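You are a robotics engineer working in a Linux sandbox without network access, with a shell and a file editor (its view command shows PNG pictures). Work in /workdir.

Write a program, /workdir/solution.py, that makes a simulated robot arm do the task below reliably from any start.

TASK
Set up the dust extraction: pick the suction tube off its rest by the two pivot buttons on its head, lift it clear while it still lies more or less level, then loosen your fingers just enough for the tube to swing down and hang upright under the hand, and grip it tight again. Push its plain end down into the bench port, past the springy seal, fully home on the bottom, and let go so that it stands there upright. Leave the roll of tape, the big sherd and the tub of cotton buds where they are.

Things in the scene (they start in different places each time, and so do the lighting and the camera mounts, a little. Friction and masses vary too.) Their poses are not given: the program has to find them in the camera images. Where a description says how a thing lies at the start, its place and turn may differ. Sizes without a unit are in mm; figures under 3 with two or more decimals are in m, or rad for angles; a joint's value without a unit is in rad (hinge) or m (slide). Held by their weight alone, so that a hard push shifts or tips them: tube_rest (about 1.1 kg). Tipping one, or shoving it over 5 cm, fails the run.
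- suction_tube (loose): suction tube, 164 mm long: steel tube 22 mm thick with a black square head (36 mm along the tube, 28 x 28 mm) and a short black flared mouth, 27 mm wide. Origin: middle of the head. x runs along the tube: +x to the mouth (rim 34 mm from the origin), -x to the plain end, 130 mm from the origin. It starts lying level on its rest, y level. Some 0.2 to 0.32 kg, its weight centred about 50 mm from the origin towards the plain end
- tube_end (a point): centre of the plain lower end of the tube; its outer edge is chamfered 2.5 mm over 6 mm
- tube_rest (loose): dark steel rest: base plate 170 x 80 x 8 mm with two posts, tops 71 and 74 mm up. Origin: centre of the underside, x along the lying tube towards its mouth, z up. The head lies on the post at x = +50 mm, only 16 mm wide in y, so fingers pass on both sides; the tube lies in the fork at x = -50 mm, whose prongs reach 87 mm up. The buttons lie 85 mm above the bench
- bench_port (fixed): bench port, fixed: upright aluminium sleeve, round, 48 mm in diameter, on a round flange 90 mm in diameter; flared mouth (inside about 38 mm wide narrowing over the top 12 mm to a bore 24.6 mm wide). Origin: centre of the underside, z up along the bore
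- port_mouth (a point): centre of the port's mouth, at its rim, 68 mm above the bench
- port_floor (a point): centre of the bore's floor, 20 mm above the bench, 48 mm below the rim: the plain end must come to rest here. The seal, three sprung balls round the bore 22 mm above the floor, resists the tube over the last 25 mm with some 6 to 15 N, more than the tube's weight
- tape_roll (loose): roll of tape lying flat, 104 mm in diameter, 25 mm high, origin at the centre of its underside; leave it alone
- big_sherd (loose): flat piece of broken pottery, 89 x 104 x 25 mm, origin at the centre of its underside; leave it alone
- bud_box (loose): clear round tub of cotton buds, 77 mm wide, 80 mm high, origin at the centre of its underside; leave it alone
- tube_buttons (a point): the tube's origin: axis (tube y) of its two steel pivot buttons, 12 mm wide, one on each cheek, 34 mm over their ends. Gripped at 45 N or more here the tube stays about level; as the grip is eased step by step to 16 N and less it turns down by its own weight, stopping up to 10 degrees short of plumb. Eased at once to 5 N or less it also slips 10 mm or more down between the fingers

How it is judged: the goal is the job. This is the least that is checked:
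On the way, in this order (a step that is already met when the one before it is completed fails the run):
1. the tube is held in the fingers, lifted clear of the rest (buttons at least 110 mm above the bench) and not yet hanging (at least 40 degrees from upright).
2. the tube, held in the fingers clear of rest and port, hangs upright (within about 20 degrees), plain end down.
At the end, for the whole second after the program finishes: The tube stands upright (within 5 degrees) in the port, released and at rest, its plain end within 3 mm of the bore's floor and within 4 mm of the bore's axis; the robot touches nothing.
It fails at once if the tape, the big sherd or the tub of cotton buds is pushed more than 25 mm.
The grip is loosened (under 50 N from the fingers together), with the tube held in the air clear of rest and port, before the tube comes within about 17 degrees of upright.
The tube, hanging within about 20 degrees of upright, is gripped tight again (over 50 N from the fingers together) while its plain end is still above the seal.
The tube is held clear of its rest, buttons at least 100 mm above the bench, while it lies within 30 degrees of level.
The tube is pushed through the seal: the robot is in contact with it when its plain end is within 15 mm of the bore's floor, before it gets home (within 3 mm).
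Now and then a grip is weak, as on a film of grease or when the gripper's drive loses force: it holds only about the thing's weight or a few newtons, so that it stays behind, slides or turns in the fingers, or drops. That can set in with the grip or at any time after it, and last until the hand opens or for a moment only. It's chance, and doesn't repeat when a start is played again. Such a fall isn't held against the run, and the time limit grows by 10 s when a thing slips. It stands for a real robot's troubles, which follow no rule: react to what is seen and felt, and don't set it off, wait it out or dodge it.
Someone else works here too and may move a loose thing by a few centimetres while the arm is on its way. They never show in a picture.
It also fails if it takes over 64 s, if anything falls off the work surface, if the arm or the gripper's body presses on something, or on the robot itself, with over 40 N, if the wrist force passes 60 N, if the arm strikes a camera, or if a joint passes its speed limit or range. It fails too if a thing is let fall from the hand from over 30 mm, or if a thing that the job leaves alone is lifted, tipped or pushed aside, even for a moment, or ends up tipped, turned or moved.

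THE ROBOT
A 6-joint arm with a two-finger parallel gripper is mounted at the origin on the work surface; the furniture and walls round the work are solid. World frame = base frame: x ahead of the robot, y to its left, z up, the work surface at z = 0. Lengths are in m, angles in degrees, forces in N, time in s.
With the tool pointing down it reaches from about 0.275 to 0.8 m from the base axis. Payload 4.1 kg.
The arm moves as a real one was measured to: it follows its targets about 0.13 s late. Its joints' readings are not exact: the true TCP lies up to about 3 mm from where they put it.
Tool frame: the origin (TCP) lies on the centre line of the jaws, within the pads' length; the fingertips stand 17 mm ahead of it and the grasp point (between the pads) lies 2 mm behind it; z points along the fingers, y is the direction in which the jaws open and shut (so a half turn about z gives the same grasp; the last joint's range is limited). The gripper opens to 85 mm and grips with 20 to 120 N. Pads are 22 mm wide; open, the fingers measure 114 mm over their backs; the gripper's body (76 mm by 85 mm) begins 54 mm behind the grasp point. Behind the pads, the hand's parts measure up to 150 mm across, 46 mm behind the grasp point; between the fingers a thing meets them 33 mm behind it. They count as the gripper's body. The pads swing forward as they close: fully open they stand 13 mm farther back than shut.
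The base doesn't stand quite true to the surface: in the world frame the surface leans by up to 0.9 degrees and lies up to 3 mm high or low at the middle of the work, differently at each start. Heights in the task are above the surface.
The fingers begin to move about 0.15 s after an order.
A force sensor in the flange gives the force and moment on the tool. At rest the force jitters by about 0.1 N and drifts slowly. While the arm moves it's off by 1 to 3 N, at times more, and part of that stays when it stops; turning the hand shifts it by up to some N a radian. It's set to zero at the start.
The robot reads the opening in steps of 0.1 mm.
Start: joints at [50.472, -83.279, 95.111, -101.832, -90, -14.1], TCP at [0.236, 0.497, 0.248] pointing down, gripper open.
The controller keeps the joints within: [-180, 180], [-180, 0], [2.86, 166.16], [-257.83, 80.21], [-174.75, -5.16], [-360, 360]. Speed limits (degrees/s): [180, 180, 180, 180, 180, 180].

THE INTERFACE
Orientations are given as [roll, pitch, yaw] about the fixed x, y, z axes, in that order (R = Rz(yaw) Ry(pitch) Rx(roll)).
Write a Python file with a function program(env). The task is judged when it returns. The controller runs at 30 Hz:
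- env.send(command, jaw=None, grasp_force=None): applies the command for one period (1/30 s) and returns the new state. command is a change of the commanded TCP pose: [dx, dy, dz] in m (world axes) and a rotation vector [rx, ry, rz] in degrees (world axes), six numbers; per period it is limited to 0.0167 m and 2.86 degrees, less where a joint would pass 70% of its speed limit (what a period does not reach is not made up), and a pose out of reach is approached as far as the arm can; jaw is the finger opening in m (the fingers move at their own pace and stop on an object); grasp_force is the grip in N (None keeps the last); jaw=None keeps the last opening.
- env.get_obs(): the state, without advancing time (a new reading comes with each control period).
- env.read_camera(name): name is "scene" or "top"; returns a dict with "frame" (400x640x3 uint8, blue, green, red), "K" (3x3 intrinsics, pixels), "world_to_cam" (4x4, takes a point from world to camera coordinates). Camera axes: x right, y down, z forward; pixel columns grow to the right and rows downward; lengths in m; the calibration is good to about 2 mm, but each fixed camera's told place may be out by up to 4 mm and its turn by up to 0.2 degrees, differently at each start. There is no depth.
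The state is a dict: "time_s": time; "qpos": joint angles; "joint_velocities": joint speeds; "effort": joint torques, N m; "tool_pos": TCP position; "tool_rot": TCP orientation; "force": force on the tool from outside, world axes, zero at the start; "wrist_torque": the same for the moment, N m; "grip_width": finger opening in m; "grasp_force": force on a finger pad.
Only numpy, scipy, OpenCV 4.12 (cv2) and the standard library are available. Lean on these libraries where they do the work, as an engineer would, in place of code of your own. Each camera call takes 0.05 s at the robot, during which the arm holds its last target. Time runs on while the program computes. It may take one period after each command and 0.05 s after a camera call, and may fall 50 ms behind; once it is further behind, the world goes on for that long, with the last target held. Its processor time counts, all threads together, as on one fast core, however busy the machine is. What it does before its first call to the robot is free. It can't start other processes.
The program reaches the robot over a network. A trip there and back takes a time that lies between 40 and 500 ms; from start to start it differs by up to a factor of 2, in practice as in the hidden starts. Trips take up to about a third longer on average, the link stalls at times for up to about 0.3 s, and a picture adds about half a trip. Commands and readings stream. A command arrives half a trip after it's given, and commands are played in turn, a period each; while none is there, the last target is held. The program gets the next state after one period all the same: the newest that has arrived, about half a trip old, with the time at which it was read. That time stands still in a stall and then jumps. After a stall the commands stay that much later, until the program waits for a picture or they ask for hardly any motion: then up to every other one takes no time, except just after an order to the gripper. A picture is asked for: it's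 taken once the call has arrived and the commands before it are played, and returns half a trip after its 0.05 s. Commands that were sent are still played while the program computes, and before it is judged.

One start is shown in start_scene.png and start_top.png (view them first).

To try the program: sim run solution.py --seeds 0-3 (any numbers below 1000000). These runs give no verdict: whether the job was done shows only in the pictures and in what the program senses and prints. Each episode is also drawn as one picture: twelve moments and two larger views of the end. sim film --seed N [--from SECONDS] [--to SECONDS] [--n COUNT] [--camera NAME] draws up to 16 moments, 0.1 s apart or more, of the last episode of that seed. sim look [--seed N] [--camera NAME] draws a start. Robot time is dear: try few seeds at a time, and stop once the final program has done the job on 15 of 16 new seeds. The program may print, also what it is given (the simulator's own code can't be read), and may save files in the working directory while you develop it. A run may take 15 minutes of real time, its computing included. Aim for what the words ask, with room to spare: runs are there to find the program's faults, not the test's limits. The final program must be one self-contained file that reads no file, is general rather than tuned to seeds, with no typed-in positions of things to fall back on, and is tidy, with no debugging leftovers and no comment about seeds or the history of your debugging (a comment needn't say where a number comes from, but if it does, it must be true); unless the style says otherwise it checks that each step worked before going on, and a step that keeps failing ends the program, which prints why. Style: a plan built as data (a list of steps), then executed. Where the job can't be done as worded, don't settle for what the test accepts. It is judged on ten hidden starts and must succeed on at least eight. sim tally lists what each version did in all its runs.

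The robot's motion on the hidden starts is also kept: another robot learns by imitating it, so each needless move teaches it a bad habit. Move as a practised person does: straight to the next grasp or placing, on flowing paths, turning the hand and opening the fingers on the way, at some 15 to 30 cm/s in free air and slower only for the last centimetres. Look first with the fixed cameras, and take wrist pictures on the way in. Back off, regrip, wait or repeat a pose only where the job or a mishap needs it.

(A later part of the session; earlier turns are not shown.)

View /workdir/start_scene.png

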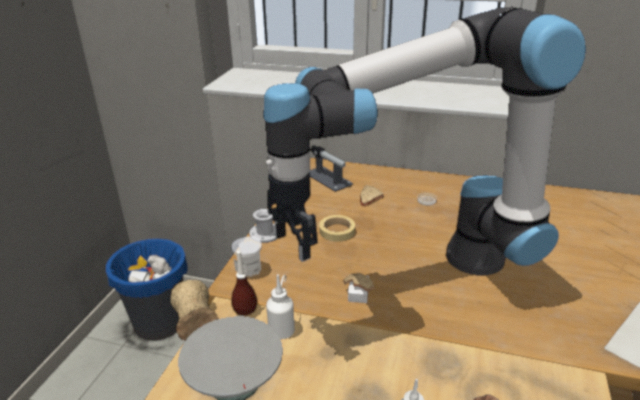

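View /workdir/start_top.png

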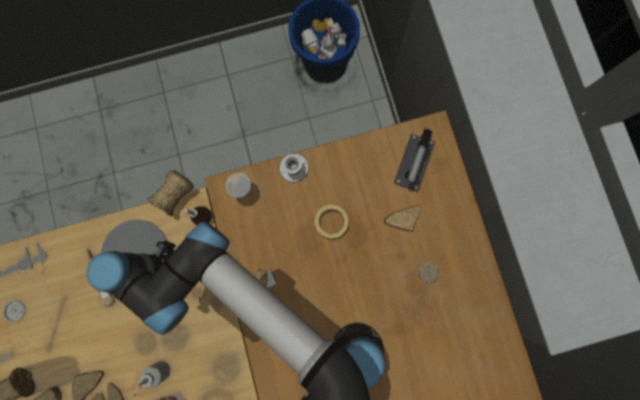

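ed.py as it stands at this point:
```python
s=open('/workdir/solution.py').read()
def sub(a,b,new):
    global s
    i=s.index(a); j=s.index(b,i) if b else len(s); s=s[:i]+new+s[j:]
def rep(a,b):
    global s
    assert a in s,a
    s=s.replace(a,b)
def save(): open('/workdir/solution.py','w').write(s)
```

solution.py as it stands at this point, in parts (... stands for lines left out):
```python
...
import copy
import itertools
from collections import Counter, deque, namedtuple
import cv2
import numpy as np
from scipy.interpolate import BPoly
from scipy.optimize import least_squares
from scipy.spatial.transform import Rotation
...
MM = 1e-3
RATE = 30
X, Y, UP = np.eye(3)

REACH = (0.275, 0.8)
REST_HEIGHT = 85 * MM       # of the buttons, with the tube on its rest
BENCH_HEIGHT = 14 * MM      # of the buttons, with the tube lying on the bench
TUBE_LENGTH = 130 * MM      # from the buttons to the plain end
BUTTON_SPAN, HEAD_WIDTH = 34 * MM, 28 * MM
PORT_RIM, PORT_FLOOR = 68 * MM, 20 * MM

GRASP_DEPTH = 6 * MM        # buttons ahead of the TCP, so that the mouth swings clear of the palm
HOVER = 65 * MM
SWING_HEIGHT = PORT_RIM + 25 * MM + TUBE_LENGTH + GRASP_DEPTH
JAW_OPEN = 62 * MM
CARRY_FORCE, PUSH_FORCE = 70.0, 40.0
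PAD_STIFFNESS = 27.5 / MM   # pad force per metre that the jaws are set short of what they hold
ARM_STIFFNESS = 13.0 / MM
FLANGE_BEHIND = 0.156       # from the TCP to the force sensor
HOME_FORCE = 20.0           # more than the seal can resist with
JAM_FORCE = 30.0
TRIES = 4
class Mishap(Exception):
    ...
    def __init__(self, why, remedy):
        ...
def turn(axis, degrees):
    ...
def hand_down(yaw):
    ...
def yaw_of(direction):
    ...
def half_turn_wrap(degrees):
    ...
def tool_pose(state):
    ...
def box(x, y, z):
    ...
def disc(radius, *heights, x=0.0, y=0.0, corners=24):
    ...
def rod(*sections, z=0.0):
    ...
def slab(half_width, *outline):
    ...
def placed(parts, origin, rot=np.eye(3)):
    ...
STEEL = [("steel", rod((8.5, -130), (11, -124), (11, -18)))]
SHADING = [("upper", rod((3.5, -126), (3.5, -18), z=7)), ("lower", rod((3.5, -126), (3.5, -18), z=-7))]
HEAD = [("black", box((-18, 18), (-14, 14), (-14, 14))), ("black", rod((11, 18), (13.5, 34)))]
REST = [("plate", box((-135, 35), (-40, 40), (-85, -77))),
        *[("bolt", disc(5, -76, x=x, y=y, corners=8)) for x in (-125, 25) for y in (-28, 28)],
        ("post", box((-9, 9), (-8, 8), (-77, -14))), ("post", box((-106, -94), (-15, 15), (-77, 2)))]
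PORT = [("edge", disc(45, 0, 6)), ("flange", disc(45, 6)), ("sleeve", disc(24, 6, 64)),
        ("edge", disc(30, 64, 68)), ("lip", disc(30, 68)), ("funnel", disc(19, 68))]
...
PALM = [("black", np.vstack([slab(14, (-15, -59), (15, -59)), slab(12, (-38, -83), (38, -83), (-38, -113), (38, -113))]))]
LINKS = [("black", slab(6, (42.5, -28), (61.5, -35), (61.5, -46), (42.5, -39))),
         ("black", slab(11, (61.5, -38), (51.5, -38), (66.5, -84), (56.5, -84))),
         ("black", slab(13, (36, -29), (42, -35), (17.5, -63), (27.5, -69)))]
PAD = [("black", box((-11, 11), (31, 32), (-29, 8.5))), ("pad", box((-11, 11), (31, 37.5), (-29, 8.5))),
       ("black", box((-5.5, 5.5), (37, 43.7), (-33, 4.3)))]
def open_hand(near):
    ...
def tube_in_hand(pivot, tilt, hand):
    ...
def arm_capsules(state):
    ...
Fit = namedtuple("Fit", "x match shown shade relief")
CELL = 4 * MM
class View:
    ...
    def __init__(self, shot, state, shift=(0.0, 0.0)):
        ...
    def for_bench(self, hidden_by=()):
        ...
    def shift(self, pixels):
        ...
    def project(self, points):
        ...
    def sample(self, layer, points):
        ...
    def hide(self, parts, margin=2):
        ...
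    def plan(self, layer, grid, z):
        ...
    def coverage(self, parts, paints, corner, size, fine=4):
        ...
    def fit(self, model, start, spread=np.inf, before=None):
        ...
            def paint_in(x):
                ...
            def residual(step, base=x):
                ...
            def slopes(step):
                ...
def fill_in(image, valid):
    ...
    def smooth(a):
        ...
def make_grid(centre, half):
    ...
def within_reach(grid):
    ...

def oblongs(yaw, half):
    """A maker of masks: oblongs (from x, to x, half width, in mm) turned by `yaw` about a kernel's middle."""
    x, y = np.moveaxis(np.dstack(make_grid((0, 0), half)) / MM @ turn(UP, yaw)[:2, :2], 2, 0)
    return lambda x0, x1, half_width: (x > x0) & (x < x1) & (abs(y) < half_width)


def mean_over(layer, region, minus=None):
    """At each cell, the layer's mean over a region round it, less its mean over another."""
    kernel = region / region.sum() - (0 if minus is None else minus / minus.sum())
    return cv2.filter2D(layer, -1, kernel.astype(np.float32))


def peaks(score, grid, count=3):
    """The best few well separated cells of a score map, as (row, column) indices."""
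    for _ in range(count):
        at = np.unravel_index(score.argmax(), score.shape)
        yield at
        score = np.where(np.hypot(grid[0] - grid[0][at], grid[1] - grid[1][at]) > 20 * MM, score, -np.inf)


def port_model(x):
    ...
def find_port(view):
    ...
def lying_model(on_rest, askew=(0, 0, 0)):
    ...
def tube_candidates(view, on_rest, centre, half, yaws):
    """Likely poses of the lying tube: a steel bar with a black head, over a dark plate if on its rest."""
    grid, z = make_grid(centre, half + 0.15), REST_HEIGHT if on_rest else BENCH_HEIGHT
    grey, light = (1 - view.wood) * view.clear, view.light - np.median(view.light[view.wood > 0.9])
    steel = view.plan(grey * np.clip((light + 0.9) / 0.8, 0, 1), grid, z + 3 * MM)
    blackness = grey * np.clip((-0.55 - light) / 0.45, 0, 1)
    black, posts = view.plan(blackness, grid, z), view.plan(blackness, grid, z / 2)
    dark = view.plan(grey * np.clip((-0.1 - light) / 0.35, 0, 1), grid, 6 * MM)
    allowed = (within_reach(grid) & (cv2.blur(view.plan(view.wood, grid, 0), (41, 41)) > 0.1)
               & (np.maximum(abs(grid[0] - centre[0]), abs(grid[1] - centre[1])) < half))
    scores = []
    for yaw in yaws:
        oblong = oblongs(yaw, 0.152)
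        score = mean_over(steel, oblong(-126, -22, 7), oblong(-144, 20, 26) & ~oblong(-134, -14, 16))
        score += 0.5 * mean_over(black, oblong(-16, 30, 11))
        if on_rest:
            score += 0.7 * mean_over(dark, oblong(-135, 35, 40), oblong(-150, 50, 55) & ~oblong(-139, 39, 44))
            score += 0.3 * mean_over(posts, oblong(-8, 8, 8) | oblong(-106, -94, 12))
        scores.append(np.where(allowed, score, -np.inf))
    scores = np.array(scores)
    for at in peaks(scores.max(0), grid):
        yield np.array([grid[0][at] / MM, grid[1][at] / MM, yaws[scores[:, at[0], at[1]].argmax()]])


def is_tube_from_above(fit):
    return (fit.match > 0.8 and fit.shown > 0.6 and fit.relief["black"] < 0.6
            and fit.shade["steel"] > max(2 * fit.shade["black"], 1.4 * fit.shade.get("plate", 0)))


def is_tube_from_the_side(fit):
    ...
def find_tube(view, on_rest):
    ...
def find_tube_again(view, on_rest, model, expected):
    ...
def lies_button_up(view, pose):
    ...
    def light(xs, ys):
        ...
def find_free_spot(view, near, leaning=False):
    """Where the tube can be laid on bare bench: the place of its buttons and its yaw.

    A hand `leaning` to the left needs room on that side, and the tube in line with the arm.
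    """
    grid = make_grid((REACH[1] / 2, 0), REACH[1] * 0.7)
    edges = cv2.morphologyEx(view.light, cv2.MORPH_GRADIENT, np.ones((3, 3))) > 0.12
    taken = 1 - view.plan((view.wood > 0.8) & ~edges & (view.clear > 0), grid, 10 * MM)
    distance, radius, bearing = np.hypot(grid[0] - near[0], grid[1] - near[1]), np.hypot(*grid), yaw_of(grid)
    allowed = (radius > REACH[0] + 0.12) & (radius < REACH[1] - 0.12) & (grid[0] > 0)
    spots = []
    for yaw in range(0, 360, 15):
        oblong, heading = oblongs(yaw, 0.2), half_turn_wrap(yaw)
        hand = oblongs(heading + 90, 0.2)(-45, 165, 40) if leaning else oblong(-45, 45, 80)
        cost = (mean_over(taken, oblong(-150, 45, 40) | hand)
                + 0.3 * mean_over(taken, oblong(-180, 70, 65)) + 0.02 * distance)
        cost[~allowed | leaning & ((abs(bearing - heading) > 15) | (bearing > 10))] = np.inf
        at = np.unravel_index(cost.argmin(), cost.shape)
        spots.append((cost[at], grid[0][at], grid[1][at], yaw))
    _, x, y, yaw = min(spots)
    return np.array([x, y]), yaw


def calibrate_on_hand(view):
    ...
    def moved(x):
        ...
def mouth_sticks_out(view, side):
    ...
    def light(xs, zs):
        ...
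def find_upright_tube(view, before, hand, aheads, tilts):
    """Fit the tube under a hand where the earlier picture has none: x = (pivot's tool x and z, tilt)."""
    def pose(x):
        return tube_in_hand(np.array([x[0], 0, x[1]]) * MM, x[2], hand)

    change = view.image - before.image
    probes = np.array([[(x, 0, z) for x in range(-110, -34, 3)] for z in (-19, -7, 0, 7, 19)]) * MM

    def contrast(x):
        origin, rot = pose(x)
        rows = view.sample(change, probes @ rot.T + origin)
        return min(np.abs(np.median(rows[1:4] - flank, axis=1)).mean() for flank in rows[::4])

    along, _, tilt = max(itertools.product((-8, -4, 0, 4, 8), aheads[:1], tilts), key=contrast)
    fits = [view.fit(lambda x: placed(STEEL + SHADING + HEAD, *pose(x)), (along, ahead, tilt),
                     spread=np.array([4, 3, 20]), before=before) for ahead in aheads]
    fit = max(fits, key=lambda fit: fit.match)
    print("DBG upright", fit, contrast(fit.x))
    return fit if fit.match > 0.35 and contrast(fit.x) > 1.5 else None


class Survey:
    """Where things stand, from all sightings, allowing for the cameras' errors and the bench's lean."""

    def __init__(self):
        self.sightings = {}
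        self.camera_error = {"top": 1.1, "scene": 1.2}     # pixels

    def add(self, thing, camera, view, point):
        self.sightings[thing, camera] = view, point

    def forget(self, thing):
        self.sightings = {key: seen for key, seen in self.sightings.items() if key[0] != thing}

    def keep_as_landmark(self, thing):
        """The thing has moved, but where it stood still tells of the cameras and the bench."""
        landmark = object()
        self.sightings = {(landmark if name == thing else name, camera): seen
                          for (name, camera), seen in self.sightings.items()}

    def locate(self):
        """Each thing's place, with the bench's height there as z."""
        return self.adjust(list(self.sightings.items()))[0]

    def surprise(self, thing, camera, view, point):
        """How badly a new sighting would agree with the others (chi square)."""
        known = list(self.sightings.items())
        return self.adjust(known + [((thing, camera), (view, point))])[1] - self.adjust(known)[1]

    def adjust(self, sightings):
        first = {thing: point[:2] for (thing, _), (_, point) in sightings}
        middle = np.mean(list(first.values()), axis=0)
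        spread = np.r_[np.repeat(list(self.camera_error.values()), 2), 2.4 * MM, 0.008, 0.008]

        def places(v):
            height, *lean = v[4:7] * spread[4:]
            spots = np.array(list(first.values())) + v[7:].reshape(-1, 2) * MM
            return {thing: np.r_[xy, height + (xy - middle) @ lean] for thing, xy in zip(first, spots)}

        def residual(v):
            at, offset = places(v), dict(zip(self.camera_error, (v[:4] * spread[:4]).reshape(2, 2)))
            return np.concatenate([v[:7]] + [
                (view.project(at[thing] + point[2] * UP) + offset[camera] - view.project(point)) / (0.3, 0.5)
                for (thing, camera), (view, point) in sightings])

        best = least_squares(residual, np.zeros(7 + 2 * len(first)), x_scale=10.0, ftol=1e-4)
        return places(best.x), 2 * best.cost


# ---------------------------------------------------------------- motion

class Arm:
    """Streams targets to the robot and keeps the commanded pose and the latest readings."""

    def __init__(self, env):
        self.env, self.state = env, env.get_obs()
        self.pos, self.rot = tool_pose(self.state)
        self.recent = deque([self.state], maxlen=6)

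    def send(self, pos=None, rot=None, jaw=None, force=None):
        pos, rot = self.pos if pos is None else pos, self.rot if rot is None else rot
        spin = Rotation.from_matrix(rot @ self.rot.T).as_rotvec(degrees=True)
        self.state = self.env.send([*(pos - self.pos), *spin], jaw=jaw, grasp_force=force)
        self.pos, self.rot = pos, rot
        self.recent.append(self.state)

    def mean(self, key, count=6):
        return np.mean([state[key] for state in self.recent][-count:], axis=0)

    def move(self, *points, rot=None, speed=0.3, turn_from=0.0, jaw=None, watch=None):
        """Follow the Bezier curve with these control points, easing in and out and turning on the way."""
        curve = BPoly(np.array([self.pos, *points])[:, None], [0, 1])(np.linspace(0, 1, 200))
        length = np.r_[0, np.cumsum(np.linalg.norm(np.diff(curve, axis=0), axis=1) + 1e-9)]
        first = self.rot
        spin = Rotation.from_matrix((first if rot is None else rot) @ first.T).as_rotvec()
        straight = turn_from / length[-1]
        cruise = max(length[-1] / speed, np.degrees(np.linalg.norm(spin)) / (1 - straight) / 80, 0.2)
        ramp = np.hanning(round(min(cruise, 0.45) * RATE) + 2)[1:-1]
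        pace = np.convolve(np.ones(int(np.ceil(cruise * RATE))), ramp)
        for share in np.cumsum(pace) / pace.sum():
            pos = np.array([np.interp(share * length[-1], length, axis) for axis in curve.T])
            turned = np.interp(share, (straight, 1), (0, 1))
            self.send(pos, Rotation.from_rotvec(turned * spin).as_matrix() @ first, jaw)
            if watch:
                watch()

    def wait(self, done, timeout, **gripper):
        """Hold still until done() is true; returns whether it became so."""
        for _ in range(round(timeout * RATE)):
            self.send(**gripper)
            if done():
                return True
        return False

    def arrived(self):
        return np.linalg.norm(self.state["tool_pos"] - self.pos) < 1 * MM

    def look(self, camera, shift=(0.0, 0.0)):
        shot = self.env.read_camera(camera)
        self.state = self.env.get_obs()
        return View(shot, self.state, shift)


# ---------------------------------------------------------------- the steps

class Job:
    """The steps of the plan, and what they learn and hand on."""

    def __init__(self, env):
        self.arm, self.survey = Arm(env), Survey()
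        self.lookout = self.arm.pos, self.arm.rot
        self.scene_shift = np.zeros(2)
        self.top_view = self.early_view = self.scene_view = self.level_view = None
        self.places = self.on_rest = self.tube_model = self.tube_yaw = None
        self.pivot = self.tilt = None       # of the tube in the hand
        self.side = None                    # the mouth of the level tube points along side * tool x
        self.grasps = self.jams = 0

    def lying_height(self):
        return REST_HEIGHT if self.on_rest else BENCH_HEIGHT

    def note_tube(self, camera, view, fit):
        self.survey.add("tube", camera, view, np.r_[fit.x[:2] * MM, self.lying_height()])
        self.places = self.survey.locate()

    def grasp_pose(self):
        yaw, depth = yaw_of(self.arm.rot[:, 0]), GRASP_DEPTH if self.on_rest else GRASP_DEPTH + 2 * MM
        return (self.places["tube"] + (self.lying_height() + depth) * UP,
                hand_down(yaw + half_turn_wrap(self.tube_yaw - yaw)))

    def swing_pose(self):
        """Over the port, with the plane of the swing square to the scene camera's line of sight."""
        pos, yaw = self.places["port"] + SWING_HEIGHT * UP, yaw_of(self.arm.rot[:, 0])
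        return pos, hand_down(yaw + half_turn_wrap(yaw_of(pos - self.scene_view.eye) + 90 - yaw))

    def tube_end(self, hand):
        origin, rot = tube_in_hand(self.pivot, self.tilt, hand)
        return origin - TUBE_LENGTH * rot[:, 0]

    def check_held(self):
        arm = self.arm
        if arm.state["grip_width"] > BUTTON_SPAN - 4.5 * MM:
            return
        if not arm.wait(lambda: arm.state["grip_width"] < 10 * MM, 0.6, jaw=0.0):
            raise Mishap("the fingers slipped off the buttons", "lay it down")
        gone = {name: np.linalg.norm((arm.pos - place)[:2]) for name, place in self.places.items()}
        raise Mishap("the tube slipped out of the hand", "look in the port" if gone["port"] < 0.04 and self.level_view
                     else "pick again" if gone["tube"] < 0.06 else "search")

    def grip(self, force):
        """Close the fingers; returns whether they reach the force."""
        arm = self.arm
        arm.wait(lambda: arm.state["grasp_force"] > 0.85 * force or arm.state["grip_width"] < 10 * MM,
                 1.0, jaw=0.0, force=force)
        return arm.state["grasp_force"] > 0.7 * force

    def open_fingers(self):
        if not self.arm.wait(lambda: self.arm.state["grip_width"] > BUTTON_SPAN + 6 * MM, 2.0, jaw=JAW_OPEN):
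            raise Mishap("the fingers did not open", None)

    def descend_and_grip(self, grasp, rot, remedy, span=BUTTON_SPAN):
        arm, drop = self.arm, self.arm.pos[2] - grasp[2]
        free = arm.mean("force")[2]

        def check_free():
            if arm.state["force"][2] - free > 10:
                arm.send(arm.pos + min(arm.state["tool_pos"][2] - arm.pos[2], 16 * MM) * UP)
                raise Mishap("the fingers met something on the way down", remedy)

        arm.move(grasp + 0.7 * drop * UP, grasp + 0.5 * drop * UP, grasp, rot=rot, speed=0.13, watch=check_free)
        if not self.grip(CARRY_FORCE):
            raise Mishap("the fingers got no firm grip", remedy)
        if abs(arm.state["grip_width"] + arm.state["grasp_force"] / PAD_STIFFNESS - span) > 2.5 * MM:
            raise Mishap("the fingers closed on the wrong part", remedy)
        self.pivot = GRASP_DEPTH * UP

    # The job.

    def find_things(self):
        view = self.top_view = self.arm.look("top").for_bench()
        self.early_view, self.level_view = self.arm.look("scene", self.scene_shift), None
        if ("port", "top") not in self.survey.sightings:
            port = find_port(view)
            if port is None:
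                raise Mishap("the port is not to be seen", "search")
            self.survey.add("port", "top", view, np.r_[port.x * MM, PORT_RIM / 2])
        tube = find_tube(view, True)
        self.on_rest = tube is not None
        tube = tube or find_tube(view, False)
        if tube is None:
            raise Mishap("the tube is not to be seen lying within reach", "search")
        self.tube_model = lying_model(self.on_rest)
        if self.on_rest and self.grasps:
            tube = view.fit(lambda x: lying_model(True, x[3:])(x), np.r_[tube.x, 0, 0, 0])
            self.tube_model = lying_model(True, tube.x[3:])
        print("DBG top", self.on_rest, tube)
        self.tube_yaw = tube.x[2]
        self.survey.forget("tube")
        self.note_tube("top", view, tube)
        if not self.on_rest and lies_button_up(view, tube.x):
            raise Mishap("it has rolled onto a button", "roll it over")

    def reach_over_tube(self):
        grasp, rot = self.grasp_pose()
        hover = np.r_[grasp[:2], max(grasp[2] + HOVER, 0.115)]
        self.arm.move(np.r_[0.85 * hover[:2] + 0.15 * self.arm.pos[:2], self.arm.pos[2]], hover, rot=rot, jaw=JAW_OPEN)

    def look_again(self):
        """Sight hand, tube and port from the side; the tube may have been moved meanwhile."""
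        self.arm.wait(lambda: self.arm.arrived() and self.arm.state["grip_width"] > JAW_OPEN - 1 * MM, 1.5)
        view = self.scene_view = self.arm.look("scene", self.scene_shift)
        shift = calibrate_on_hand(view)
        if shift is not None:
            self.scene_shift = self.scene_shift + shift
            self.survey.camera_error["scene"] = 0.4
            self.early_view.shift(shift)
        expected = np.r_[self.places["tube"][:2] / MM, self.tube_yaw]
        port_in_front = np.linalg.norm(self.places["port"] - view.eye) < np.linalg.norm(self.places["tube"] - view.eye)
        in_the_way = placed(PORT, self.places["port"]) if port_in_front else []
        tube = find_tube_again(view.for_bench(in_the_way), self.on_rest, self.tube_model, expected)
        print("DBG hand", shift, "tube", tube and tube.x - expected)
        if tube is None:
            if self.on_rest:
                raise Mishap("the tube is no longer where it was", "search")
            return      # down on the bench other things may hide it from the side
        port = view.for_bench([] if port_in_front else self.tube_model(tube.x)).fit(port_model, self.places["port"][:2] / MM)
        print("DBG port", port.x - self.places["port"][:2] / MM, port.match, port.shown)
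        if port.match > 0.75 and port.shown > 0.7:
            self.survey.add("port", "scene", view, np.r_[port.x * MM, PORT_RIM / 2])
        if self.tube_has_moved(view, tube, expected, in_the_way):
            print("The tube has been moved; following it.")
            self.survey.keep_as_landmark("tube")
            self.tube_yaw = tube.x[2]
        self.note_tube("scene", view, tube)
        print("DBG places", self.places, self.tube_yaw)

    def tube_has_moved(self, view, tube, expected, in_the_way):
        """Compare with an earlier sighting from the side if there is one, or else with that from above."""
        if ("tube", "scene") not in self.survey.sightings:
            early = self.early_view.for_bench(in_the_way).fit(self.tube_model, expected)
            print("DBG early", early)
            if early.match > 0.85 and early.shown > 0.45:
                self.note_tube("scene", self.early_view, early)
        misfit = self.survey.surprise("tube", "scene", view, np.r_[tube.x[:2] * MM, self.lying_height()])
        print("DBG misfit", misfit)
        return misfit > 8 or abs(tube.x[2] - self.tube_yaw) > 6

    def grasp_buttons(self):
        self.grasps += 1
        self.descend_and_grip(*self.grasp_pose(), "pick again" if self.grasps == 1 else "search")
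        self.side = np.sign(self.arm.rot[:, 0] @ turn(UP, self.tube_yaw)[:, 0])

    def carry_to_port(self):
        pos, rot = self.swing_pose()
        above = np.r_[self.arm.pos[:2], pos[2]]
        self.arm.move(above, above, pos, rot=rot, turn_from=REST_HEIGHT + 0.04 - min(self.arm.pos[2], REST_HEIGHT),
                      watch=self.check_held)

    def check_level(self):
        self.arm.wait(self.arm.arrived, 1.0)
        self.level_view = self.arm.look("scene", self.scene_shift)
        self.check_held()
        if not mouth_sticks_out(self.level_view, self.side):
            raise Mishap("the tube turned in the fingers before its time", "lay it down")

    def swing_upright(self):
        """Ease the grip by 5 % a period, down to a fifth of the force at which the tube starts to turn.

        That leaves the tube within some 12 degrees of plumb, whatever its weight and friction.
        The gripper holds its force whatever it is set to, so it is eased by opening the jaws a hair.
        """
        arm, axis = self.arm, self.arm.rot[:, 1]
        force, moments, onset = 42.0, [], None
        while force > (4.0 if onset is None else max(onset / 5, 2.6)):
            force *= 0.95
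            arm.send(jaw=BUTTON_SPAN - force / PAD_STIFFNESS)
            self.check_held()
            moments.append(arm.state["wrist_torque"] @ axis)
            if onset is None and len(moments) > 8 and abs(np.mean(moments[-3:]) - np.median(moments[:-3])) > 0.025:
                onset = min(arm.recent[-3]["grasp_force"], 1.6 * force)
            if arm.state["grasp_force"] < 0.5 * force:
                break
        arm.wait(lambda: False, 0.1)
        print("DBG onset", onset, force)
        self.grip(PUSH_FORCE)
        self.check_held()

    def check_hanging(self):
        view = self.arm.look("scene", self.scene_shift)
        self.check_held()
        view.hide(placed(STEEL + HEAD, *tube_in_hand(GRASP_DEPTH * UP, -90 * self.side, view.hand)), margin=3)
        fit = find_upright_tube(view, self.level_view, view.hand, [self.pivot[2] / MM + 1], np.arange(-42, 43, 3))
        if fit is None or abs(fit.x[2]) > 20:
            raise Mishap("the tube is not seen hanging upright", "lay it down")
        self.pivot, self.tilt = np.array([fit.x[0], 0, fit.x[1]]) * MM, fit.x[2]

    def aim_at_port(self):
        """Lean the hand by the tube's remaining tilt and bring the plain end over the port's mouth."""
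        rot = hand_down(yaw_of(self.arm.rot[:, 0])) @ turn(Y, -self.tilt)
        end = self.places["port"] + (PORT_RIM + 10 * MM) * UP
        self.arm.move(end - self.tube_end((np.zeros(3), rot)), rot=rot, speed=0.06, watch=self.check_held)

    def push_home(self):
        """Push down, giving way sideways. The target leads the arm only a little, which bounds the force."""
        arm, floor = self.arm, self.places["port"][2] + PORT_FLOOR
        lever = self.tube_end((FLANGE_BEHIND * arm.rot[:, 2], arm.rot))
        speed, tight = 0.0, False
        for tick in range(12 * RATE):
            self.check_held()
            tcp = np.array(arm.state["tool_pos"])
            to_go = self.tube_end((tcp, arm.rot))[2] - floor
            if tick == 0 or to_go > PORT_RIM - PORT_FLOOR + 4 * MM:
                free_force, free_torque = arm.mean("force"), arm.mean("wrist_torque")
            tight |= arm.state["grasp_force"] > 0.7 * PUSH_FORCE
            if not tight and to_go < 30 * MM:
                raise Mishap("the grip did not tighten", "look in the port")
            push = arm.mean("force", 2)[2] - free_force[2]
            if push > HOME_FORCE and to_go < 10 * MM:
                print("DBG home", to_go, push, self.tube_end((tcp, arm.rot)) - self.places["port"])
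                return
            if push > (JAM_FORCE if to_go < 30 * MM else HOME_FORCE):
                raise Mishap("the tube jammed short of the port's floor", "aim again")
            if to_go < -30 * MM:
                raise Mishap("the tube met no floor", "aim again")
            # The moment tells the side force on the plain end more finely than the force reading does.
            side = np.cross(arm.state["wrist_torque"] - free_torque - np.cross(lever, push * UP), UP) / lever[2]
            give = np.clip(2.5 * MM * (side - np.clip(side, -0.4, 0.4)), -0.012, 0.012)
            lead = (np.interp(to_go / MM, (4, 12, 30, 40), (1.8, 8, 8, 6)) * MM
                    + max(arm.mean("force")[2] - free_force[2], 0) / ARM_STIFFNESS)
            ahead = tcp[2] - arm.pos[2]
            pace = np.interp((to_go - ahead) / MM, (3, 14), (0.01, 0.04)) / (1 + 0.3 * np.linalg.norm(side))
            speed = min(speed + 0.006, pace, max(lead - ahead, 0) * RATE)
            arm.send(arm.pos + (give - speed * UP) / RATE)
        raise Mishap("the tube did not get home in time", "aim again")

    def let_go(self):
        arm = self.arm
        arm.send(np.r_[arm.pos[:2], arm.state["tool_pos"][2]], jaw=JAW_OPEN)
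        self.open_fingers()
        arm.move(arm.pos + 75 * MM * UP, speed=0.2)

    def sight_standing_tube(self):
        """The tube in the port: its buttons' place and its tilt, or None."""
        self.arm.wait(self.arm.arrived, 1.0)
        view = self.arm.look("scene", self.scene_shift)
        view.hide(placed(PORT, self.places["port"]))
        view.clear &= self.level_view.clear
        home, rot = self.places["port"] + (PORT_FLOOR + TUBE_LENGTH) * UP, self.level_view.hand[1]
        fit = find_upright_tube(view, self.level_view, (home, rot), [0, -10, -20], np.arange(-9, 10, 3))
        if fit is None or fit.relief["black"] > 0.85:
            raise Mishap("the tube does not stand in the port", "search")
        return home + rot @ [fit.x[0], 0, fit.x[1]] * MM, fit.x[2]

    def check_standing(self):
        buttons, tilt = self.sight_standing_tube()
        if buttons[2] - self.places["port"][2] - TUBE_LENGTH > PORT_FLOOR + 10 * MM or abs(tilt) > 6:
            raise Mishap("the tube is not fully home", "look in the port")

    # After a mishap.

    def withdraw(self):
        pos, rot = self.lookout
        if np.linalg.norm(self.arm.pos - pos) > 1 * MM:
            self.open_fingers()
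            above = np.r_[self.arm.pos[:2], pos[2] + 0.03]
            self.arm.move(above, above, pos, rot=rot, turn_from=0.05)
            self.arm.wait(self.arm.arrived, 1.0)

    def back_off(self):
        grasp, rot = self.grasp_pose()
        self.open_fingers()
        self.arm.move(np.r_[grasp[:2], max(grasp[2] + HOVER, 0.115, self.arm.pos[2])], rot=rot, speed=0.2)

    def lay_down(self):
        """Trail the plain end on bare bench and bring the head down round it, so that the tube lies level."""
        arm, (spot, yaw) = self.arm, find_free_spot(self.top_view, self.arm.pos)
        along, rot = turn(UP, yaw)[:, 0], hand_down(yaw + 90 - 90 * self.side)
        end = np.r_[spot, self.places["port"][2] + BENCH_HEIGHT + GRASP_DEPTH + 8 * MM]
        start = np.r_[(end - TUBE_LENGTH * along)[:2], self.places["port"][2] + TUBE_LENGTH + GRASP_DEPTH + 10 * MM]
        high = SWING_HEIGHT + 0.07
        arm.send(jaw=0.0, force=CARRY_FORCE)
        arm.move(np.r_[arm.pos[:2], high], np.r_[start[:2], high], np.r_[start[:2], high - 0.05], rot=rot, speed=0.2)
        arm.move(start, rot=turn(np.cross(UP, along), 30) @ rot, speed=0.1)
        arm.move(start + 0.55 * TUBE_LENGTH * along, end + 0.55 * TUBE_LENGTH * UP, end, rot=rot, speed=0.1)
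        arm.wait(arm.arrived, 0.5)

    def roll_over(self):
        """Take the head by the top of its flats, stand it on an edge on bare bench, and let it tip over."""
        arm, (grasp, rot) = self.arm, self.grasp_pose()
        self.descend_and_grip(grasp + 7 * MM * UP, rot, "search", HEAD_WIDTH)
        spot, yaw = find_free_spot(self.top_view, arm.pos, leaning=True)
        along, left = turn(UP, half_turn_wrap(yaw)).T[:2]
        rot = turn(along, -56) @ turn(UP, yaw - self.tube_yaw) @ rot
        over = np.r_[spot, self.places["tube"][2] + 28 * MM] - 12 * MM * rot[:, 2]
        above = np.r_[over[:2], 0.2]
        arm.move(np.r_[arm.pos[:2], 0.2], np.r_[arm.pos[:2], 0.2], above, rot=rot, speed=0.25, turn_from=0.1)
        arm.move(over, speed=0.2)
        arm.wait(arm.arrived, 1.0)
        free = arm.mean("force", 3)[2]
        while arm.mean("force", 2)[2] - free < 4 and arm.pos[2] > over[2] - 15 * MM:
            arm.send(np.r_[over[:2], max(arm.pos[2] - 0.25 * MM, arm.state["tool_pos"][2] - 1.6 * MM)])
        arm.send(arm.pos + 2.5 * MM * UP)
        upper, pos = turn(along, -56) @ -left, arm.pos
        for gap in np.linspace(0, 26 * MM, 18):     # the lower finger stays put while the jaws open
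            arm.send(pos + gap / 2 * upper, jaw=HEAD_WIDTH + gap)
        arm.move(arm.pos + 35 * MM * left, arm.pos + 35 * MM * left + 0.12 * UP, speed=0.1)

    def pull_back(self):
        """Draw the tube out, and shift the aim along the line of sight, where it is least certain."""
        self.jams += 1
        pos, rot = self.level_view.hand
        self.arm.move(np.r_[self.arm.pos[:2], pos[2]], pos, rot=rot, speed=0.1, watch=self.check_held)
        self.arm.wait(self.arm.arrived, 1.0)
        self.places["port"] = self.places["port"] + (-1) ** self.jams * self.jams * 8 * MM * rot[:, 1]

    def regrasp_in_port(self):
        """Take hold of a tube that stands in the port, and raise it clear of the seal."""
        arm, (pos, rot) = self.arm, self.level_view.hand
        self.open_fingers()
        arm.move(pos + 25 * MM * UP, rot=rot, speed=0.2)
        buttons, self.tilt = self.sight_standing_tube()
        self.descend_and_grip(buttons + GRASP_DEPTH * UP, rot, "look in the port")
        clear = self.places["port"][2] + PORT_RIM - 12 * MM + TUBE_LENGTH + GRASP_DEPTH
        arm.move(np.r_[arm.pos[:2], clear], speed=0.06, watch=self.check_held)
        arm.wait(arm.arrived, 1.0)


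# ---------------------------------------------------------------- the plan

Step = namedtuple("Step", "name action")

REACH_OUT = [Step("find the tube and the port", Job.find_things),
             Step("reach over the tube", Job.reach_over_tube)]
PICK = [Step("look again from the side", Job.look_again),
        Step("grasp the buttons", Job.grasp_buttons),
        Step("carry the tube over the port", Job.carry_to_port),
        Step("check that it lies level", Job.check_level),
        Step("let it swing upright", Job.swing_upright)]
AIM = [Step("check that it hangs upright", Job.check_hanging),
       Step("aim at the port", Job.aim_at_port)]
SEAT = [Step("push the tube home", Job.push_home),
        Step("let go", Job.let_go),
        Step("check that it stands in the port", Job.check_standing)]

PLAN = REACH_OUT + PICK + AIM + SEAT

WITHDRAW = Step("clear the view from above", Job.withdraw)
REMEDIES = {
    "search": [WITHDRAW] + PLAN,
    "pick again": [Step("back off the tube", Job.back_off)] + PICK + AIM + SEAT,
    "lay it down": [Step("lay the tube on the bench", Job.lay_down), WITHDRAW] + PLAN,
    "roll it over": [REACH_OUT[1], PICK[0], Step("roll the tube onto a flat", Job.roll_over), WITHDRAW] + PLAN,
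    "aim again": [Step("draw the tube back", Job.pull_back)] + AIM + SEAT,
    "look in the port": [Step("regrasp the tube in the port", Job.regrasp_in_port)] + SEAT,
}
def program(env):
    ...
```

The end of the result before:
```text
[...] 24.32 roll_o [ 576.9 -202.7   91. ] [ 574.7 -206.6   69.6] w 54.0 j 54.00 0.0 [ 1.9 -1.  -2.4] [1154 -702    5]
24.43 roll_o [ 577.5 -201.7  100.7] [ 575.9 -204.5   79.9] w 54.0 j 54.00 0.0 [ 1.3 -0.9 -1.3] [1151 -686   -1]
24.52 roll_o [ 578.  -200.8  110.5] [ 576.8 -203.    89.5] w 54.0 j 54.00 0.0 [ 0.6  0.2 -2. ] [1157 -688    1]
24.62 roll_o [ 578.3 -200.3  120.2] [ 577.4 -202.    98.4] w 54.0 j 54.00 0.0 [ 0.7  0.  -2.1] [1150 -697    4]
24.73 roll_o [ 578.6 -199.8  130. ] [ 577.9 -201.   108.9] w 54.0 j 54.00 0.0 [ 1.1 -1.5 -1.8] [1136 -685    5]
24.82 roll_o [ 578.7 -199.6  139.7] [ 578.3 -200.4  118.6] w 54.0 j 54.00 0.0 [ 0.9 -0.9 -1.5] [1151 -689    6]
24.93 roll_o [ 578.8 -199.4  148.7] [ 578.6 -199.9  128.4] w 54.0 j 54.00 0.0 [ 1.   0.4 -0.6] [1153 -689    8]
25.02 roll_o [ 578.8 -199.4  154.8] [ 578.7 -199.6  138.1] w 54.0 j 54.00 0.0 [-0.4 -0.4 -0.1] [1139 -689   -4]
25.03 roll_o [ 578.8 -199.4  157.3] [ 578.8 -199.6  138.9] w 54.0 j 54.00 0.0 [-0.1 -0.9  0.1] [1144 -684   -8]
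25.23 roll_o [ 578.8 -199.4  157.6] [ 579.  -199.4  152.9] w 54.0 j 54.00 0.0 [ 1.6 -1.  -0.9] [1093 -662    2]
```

```bash
cd /workdir; python3 - <<'E'
from ed import *
rep('''def mean_over(''','''def bench_mask(view, grid):
    """The cells that lie on the bench: the hull of the largest patch of wood."""
    wood = (view.plan(view.wood, grid, 0) > 0.8).astype(np.uint8)
    patches, _ = cv2.findContours(cv2.erode(wood, np.ones((3, 3))), cv2.RETR_EXTERNAL, cv2.CHAIN_APPROX_SIMPLE)
    return cv2.fillConvexPoly(np.zeros_like(wood), cv2.convexHull(max(patches, key=cv2.contourArea)), 1)


def mean_over(''')
rep('''    allowed = (within_reach(grid) & (cv2.blur(view.plan(view.wood, grid, 0), (41, 41)) > 0.1)
               & (np.maximum(abs(grid[0] - centre[0]), abs(grid[1] - centre[1])) < half))
''','''    allowed = within_reach(grid) & (np.maximum(abs(grid[0] - centre[0]), abs(grid[1] - centre[1])) < half)
    bench = bench_mask(view, grid).astype(np.float32)
''')
rep("np.where(allowed, score, -np.inf)","np.where(allowed & (mean_over(bench, oblong(-135, 35, 40)) > 0.5), score, -np.inf)")
rep("def peaks(score, grid, count=3):","def peaks(score, grid, count=4):")
rep("(fit.match > 0.8 and fit.shown > 0.6 and fit.relief",'(fit.match > 0.87 and fit.shown > 0.6 and fit.relief.get("plate", 0) < 0.8 and fit.relief')
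rep("    allowed = (radius > REACH[0] + 0.12) & (radius < REACH[1] - 0.12) & (grid[0] > 0)","    allowed = (radius > REACH[0] + 0.12) & (radius < REACH[1] - 0.12) & (abs(bearing) < 26)     # clear of the walls")
rep("JAW_OPEN = 62 * MM","JAW_OPEN, JAW_NARROW = 62 * MM, 48 * MM")
rep("turn(along, -56)","turn(along, -62)")
rep("arm.send(arm.pos + 2.5 * MM * UP)","arm.send(arm.pos + 1.8 * MM * UP)")
rep("self.places[\"tube\"][2] + 28 * MM]","self.places[\"tube\"][2] + 27 * MM]")
rep('''        arm.move(grasp + 0.7 * drop * UP, grasp + 0.5 * drop * UP, grasp, rot=rot, speed=0.13, watch=check_free)
''','''        on_bench = grasp[2] < REST_HEIGHT / 2
        arm.move(grasp + 0.7 * drop * UP, grasp + 0.5 * drop * UP, grasp, rot=rot, speed=0.06 if on_bench else 0.13,
                 jaw=JAW_NARROW if on_bench else JAW_OPEN, watch=check_free)
''')
rep('''        if not self.on_rest and lies_button_up(view, tube.x):
''','''        if not self.on_rest and not self.hand_fits(0):
            raise Mishap("it lies too near the port or the rest for the hand", "move it into the open")
        if not self.on_rest and lies_button_up(view, tube.x):
''')
rep('''    def swing_pose(self):''','''    def hand_fits(self, behind):
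        """Whether the knuckles clear the port and the rest's posts, this far behind the buttons."""
        axes = turn(UP, self.tube_yaw)
        for place, radius in [(self.places["port"], 30 * MM)] + [(post, 16 * MM) for post in self.posts]:
            offset = (place - self.places["tube"]) @ axes + behind * X
            if np.hypot(*np.maximum(abs(offset[:2]) - (16 * MM, JAW_NARROW / 2 + 37 * MM), 0)) < radius + 3 * MM:
                return False
        return True

    def swing_pose(self):''')
rep("        self.grasps = self.jams = 0","        self.posts = []\n        self.grasps = self.jams = 0")
rep('''        self.grasps += 1
''','''        self.grasps += 1
        if self.on_rest:
            self.posts = [self.places["tube"] + turn(UP, self.tube_yaw) @ [x * MM, 0, 0] for x in (0, -100)]
''')
rep('''    def roll_over(self):''','''    def move_into_the_open(self):
        """Take the tube by its steel, wherever the hand fits, and set it down on bare bench."""
        behind = next(filter(self.hand_fits, np.array([55, 40, 70, 85, 100, 115]) * MM), None)
        if behind is None:
            raise Mishap("the hand fits nowhere along it", None)
        arm, (grasp, rot) = self.arm, self.grasp_pose()
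        grasp = grasp - behind * turn(UP, self.tube_yaw)[:, 0]
        arm.move(np.r_[grasp[:2], arm.pos[2]], speed=0.15)
        self.descend_and_grip(grasp, rot, "search", STEEL_WIDTH)
        spot, yaw = find_free_spot(self.top_view, arm.pos)
        end = np.r_[spot, grasp[2] + 6 * MM] - behind * turn(UP, yaw)[:, 0]
        arm.move(np.r_[grasp[:2], 0.15], speed=0.2)
        arm.move(np.r_[end[:2], 0.15], rot=turn(UP, yaw - self.tube_yaw) @ rot)
        arm.move(end, speed=0.15)
        arm.wait(arm.arrived, 0.5)

    def roll_over(self):''')
rep("BUTTON_SPAN, HEAD_WIDTH = 34 * MM, 28 * MM","BUTTON_SPAN, HEAD_WIDTH, STEEL_WIDTH = 34 * MM, 28 * MM, 22 * MM")
rep('''    "roll it over": [REACH_OUT[1], PICK[0], Step("roll the tube onto a flat", Job.roll_over), WITHDRAW] + PLAN,''','''    "move it into the open": OVER_TUBE + [Step("move the tube into the open", Job.move_into_the_open), WITHDRAW] + PLAN,
    "roll it over": OVER_TUBE + [Step("roll the tube onto a flat", Job.roll_over), WITHDRAW] + PLAN,''')
rep('''REMEDIES = {''','''OVER_TUBE = [REACH_OUT[1], PICK[0]]
REMEDIES = {''')
save()
E
cat > t12.py <<'E'
import solution as S_
from solution import *
import pickle,glob,time
np.set_printoptions(precision=2,suppress=True,legacy='1.25',linewidth=200)
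def pk(score,grid,count=4):
    out=list(op(score,grid,12)); a=out[0]; far=[o for o in out if np.hypot(grid[0][o]-grid[0][a],grid[1][o]-grid[1][a])>.1]
    M.append(f"{score[a]:.2f}/{score[out[1]]:.2f}/{score[far[0]] if far else 0:.2f}"); return out[:4]
op=S_.peaks; S_.peaks=pk; seen=set()
for fn in sorted(glob.glob('data/e_*')):
    L,S=pickle.load(open(fn,'rb'))
    for i,s in enumerate(S):
        if s[1]!='top' or s[0]!='find_things': continue
        k=s[2]['world_to_cam'][0,3]
        if i==0 and k in seen: continue
        seen.add(k); M=[]; t=time.time()
        v=View(s[2],s[3]).for_bench(); p=find_port(v); f=find_tube(v,True); on=f is not None; f=f or find_tube(v,False)
        print(fn[-9:-4],i,on,M,round(p.match,2),*((f.x.round(),round(f.match,2),np.array([f.relief.get('plate',0),f.relief['black'],f.shade['steel']/f.shade['black'],f.shade['steel']/f.shade.get('plate',1e9)])) if f else [None]),round(time.time()-t,2))
E
OMP_NUM_THREADS=1 python3 t12.py
```

```text
11793 0 True ['0.30/0.10/0.10', '1.88/1.70/1.27'] 0.99 [ 656. -209.   17.] 0.98 [0.43 0.38 4.03 2.77] 0.53
86413 0 True ['0.28/0.08/0.08', '1.71/1.42/1.05'] 0.97 [582.  97. 315.] 0.98 [0.45 0.29 4.36 2.84] 0.5
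40126 0 True ['0.30/0.13/0.13', '1.81/1.52/1.05'] 0.97 [555.  23. 297.] 0.99 [0.4  0.25 4.97 3.04] 0.49
41325 0 True ['0.28/0.14/0.14', '1.93/1.69/1.09'] 0.96 [ 505. -163.   53.] 0.98 [0.43 0.21 5.07 2.5 ] 0.5
27128 0 True ['0.24/0.12/0.12', '1.82/1.45/1.20'] 0.99 [ 530. -248.  324.] 0.98 [0.4  0.29 3.8  2.65] 0.49
90945 0 True ['0.26/0.15/0.15', '1.56/1.28/1.17'] 0.98 [ 562. -190.  306.] 0.99 [0.47 0.27 3.94 2.21] 0.48
48336 0 True ['0.29/0.08/0.08', '1.24/0.97/0.97'] 0.99 [588. 130. 348.] 0.99 [0.56 0.39 3.15 2.12] 0.5
20863 0 True ['0.26/0.09/0.09', '1.81/1.59/1.18'] 0.99 [593. 131. 321.] 0.98 [0.46 0.24 4.67 2.4 ] 0.51
75786 0 True ['0.26/0.07/0.07', '1.70/1.22/1.19'] 0.99 [572. 240.  26.] 0.99 [0.45 0.28 4.39 2.76] 0.51
03988 0 True ['0.29/0.17/0.17', '1.61/1.26/0.98'] 0.97 [529.  40. 316.] 0.98 [0.54 0.22 6.04 2.71] 0.5
03319 0 True ['0.30/0.15/0.15', '1.82/1.47/1.23'] 0.98 [ 542. -194.   -4.] 0.99 [0.45 0.28 4.3  2.57] 0.48
59868 0 True ['0.29/0.09/0.09', '1.40/1.04/0.83'] 0.96 [602. 100. 328.] 0.99 [0.59 0.3  3.34 1.88] 0.51
29489 0 True ['0.22/0.13/0.13', '1.10/0.94/0.75'] 0.99 [586.   5. 333.] 0.99 [0.6  0.41 3.04 2.07] 0.49
72374 0 True ['0.26/0.14/0.14', '1.69/1.37/1.18'] 0.99 [ 538. -241.  334.] 0.99 [0.48 0.3  4.36 2.59] 0.47
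97127 0 True ['0.30/0.12/0.12', '1.91/1.53/1.14'] 0.98 [562. -30.  24.] 0.99 [0.43 0.29 4.47 2.7 ] 0.48
97127 3 True ['0.30/0.12/0.12', '1.91/1.54/1.14'] 0.98 [562. -30.  24.] 0.99 [0.43 0.29 4.53 2.69] 0.5
97127 6 True ['0.30/0.12/0.12', '1.91/1.54/1.14'] 0.98 [563. -30.  24.] 0.99 [0.43 0.29 4.42 2.69] 0.51
75853 0 True ['0.29/0.06/0.06', '1.39/1.18/1.18'] 0.98 [582. 167. 318.] 0.99 [0.58 0.43 2.95 2.13] 0.53
92254 0 True ['0.30/0.08/0.08', '1.36/1.02/0.97'] 0.97 [598. 110. 348.] 0.99 [0.51 0.34 2.85 2.14] 0.5
82196 0 True ['0.30/0.16/0.16', '1.67/1.30/1.30'] 0.98 [ 623. -223.  324.] 0.99 [0.47 0.31 3.98 2.57] 0.49
87449 3 False ['0.28/0.18/0.18', '1.38/1.27/1.27', '1.17/0.98/0.98'] 0.97 [520.  91.  33.] 0.96 [0.   0.37 2.94 0.  ] 0.94
87449 6 False ['0.29/0.18/0.18', '1.38/1.24/1.24', '1.15/0.98/0.98'] 0.97 [522.  89.  33.] 0.96 [0.   0.39 2.88 0.  ] 0.95
87449 9 False ['0.29/0.18/0.18', '1.38/1.22/1.22', '1.12/0.98/0.98'] 0.97 [522.  87.  31.] 0.96 [0.   0.38 2.95 0.  ] 0.97
46750 4 False ['0.30/0.13/0.13', '1.45/1.24/1.24', '1.29/0.99/0.96'] 0.98 [409. 221. 162.] 0.98 [0.   0.23 4.97 0.  ] 1.0
38212 3 False ['0.30/0.18/0.18', '1.48/1.38/1.38', '1.33/0.99/0.99'] 0.98 [537.  57.  24.] 0.97 [0.   0.29 3.92 0.  ] 0.86
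27554 0 True ['0.26/0.16/0.16', '1.57/1.18/0.88'] 0.98 [585. -97. 340.] 0.99 [0.53 0.23 4.75 2.12] 0.45
27554 5 False ['0.26/0.11/0.11', '1.02/0.95/0.90', '1.04/0.95/0.95'] 0.98 [507.   7. 342.] 0.96 [0.   0.43 2.73 0.  ] 0.92
95156 0 True ['0.29/0.07/0.07', '1.28/1.15/1.15'] 0.95 [593. 147. 322.] 0.99 [0.6  0.34 2.75 1.74] 0.47
95156 4 True ['0.29/0.07/0.07', '1.27/1.15/1.15'] 0.95 [593. 147. 322.] 0.99 [0.6  0.34 2.74 1.74] 0.48
95156 7 True ['0.29/0.07/0.07', '1.27/1.16/1.16'] 0.95 [593. 147. 322.] 0.99 [0.6  0.34 2.74 1.74] 0.45
55767 0 True ['0.29/0.14/0.14', '1.59/1.30/0.93'] 0.97 [ 560. -216.    1.] 0.97 [0.61 0.34 3.8  2.3 ] 0.45
55767 3 False ['0.29/0.09/0.09', '1.34/1.24/0.94', '1.20/1.04/0.96'] 0.97 [488.  36.  37.] 0.92 [0.   0.43 3.6  0.  ] 1.0
55767 6 False ['0.29/0.09/0.09', '1.28/1.15/0.94', '1.11/0.97/0.94'] 0.97 [ 191. -365.  315.] 0.91 [0.   0.5  3.19 0.  ] 1.09
17280 0 True ['0.24/0.15/0.15', '1.61/1.24/1.14'] 0.99 [544. -91. 325.] 0.98 [0.52 0.26 4.53 2.29] 0.48
17280 5 False ['0.24/0.16/0.16', '1.16/1.07/1.06', '1.09/0.98/0.93'] 0.99 [501.  24. 347.] 0.95 [0.   0.45 2.77 0.  ] 0.93
17280 8 False ['0.23/0.15/0.15', '1.50/1.15/1.15', '1.39/1.03/0.98'] 0.99 [ 567. -216.  334.] 0.97 [0.   0.27 4.43 0.  ] 0.9
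99302 0 True ['0.25/0.15/0.15', '1.88/1.51/1.18'] 0.99 [ 569. -165.   14.] 0.99 [0.49 0.25 4.95 2.53] 0.45
99302 5 False ['0.25/0.17/0.17', '1.51/1.18/1.18', '1.35/0.99/0.99'] 0.99 [481. -69. 336.] 0.98 [0.   0.28 4.42 0.  ] 0.92
15091 0 True ['0.29/0.10/0.10', '1.77/1.32/1.01'] 0.96 [587. 145. 324.] 0.98 [0.51 0.18 6.03 2.62] 0.47
15091 4 False ['0.29/0.06/0.06', '1.51/1.16/0.96', '1.32/1.03/0.97'] 0.96 [545.  47. 319.] 0.96 [0.   0.28 5.94 0.  ] 0.98
15091 7 False ['0.29/0.06/0.06', '1.51/1.16/0.96', '1.32/1.03/0.97'] 0.96 [545.  47. 319.] 0.96 [0.   0.28 6.01 0.  ] 0.97
15091 10 False ['0.29/0.06/0.06', '1.51/1.16/0.96', '1.32/1.03/0.97'] 0.96 [545.  47. 319.] 0.96 [0.   0.28 5.95 0.  ] 0.97
15091 13 False ['0.29/0.06/0.06', '1.51/1.16/0.96', '1.32/1.03/0.97'] 0.96 [545.  47. 319.] 0.96 [0.   0.28 5.88 0.  ] 0.96
```

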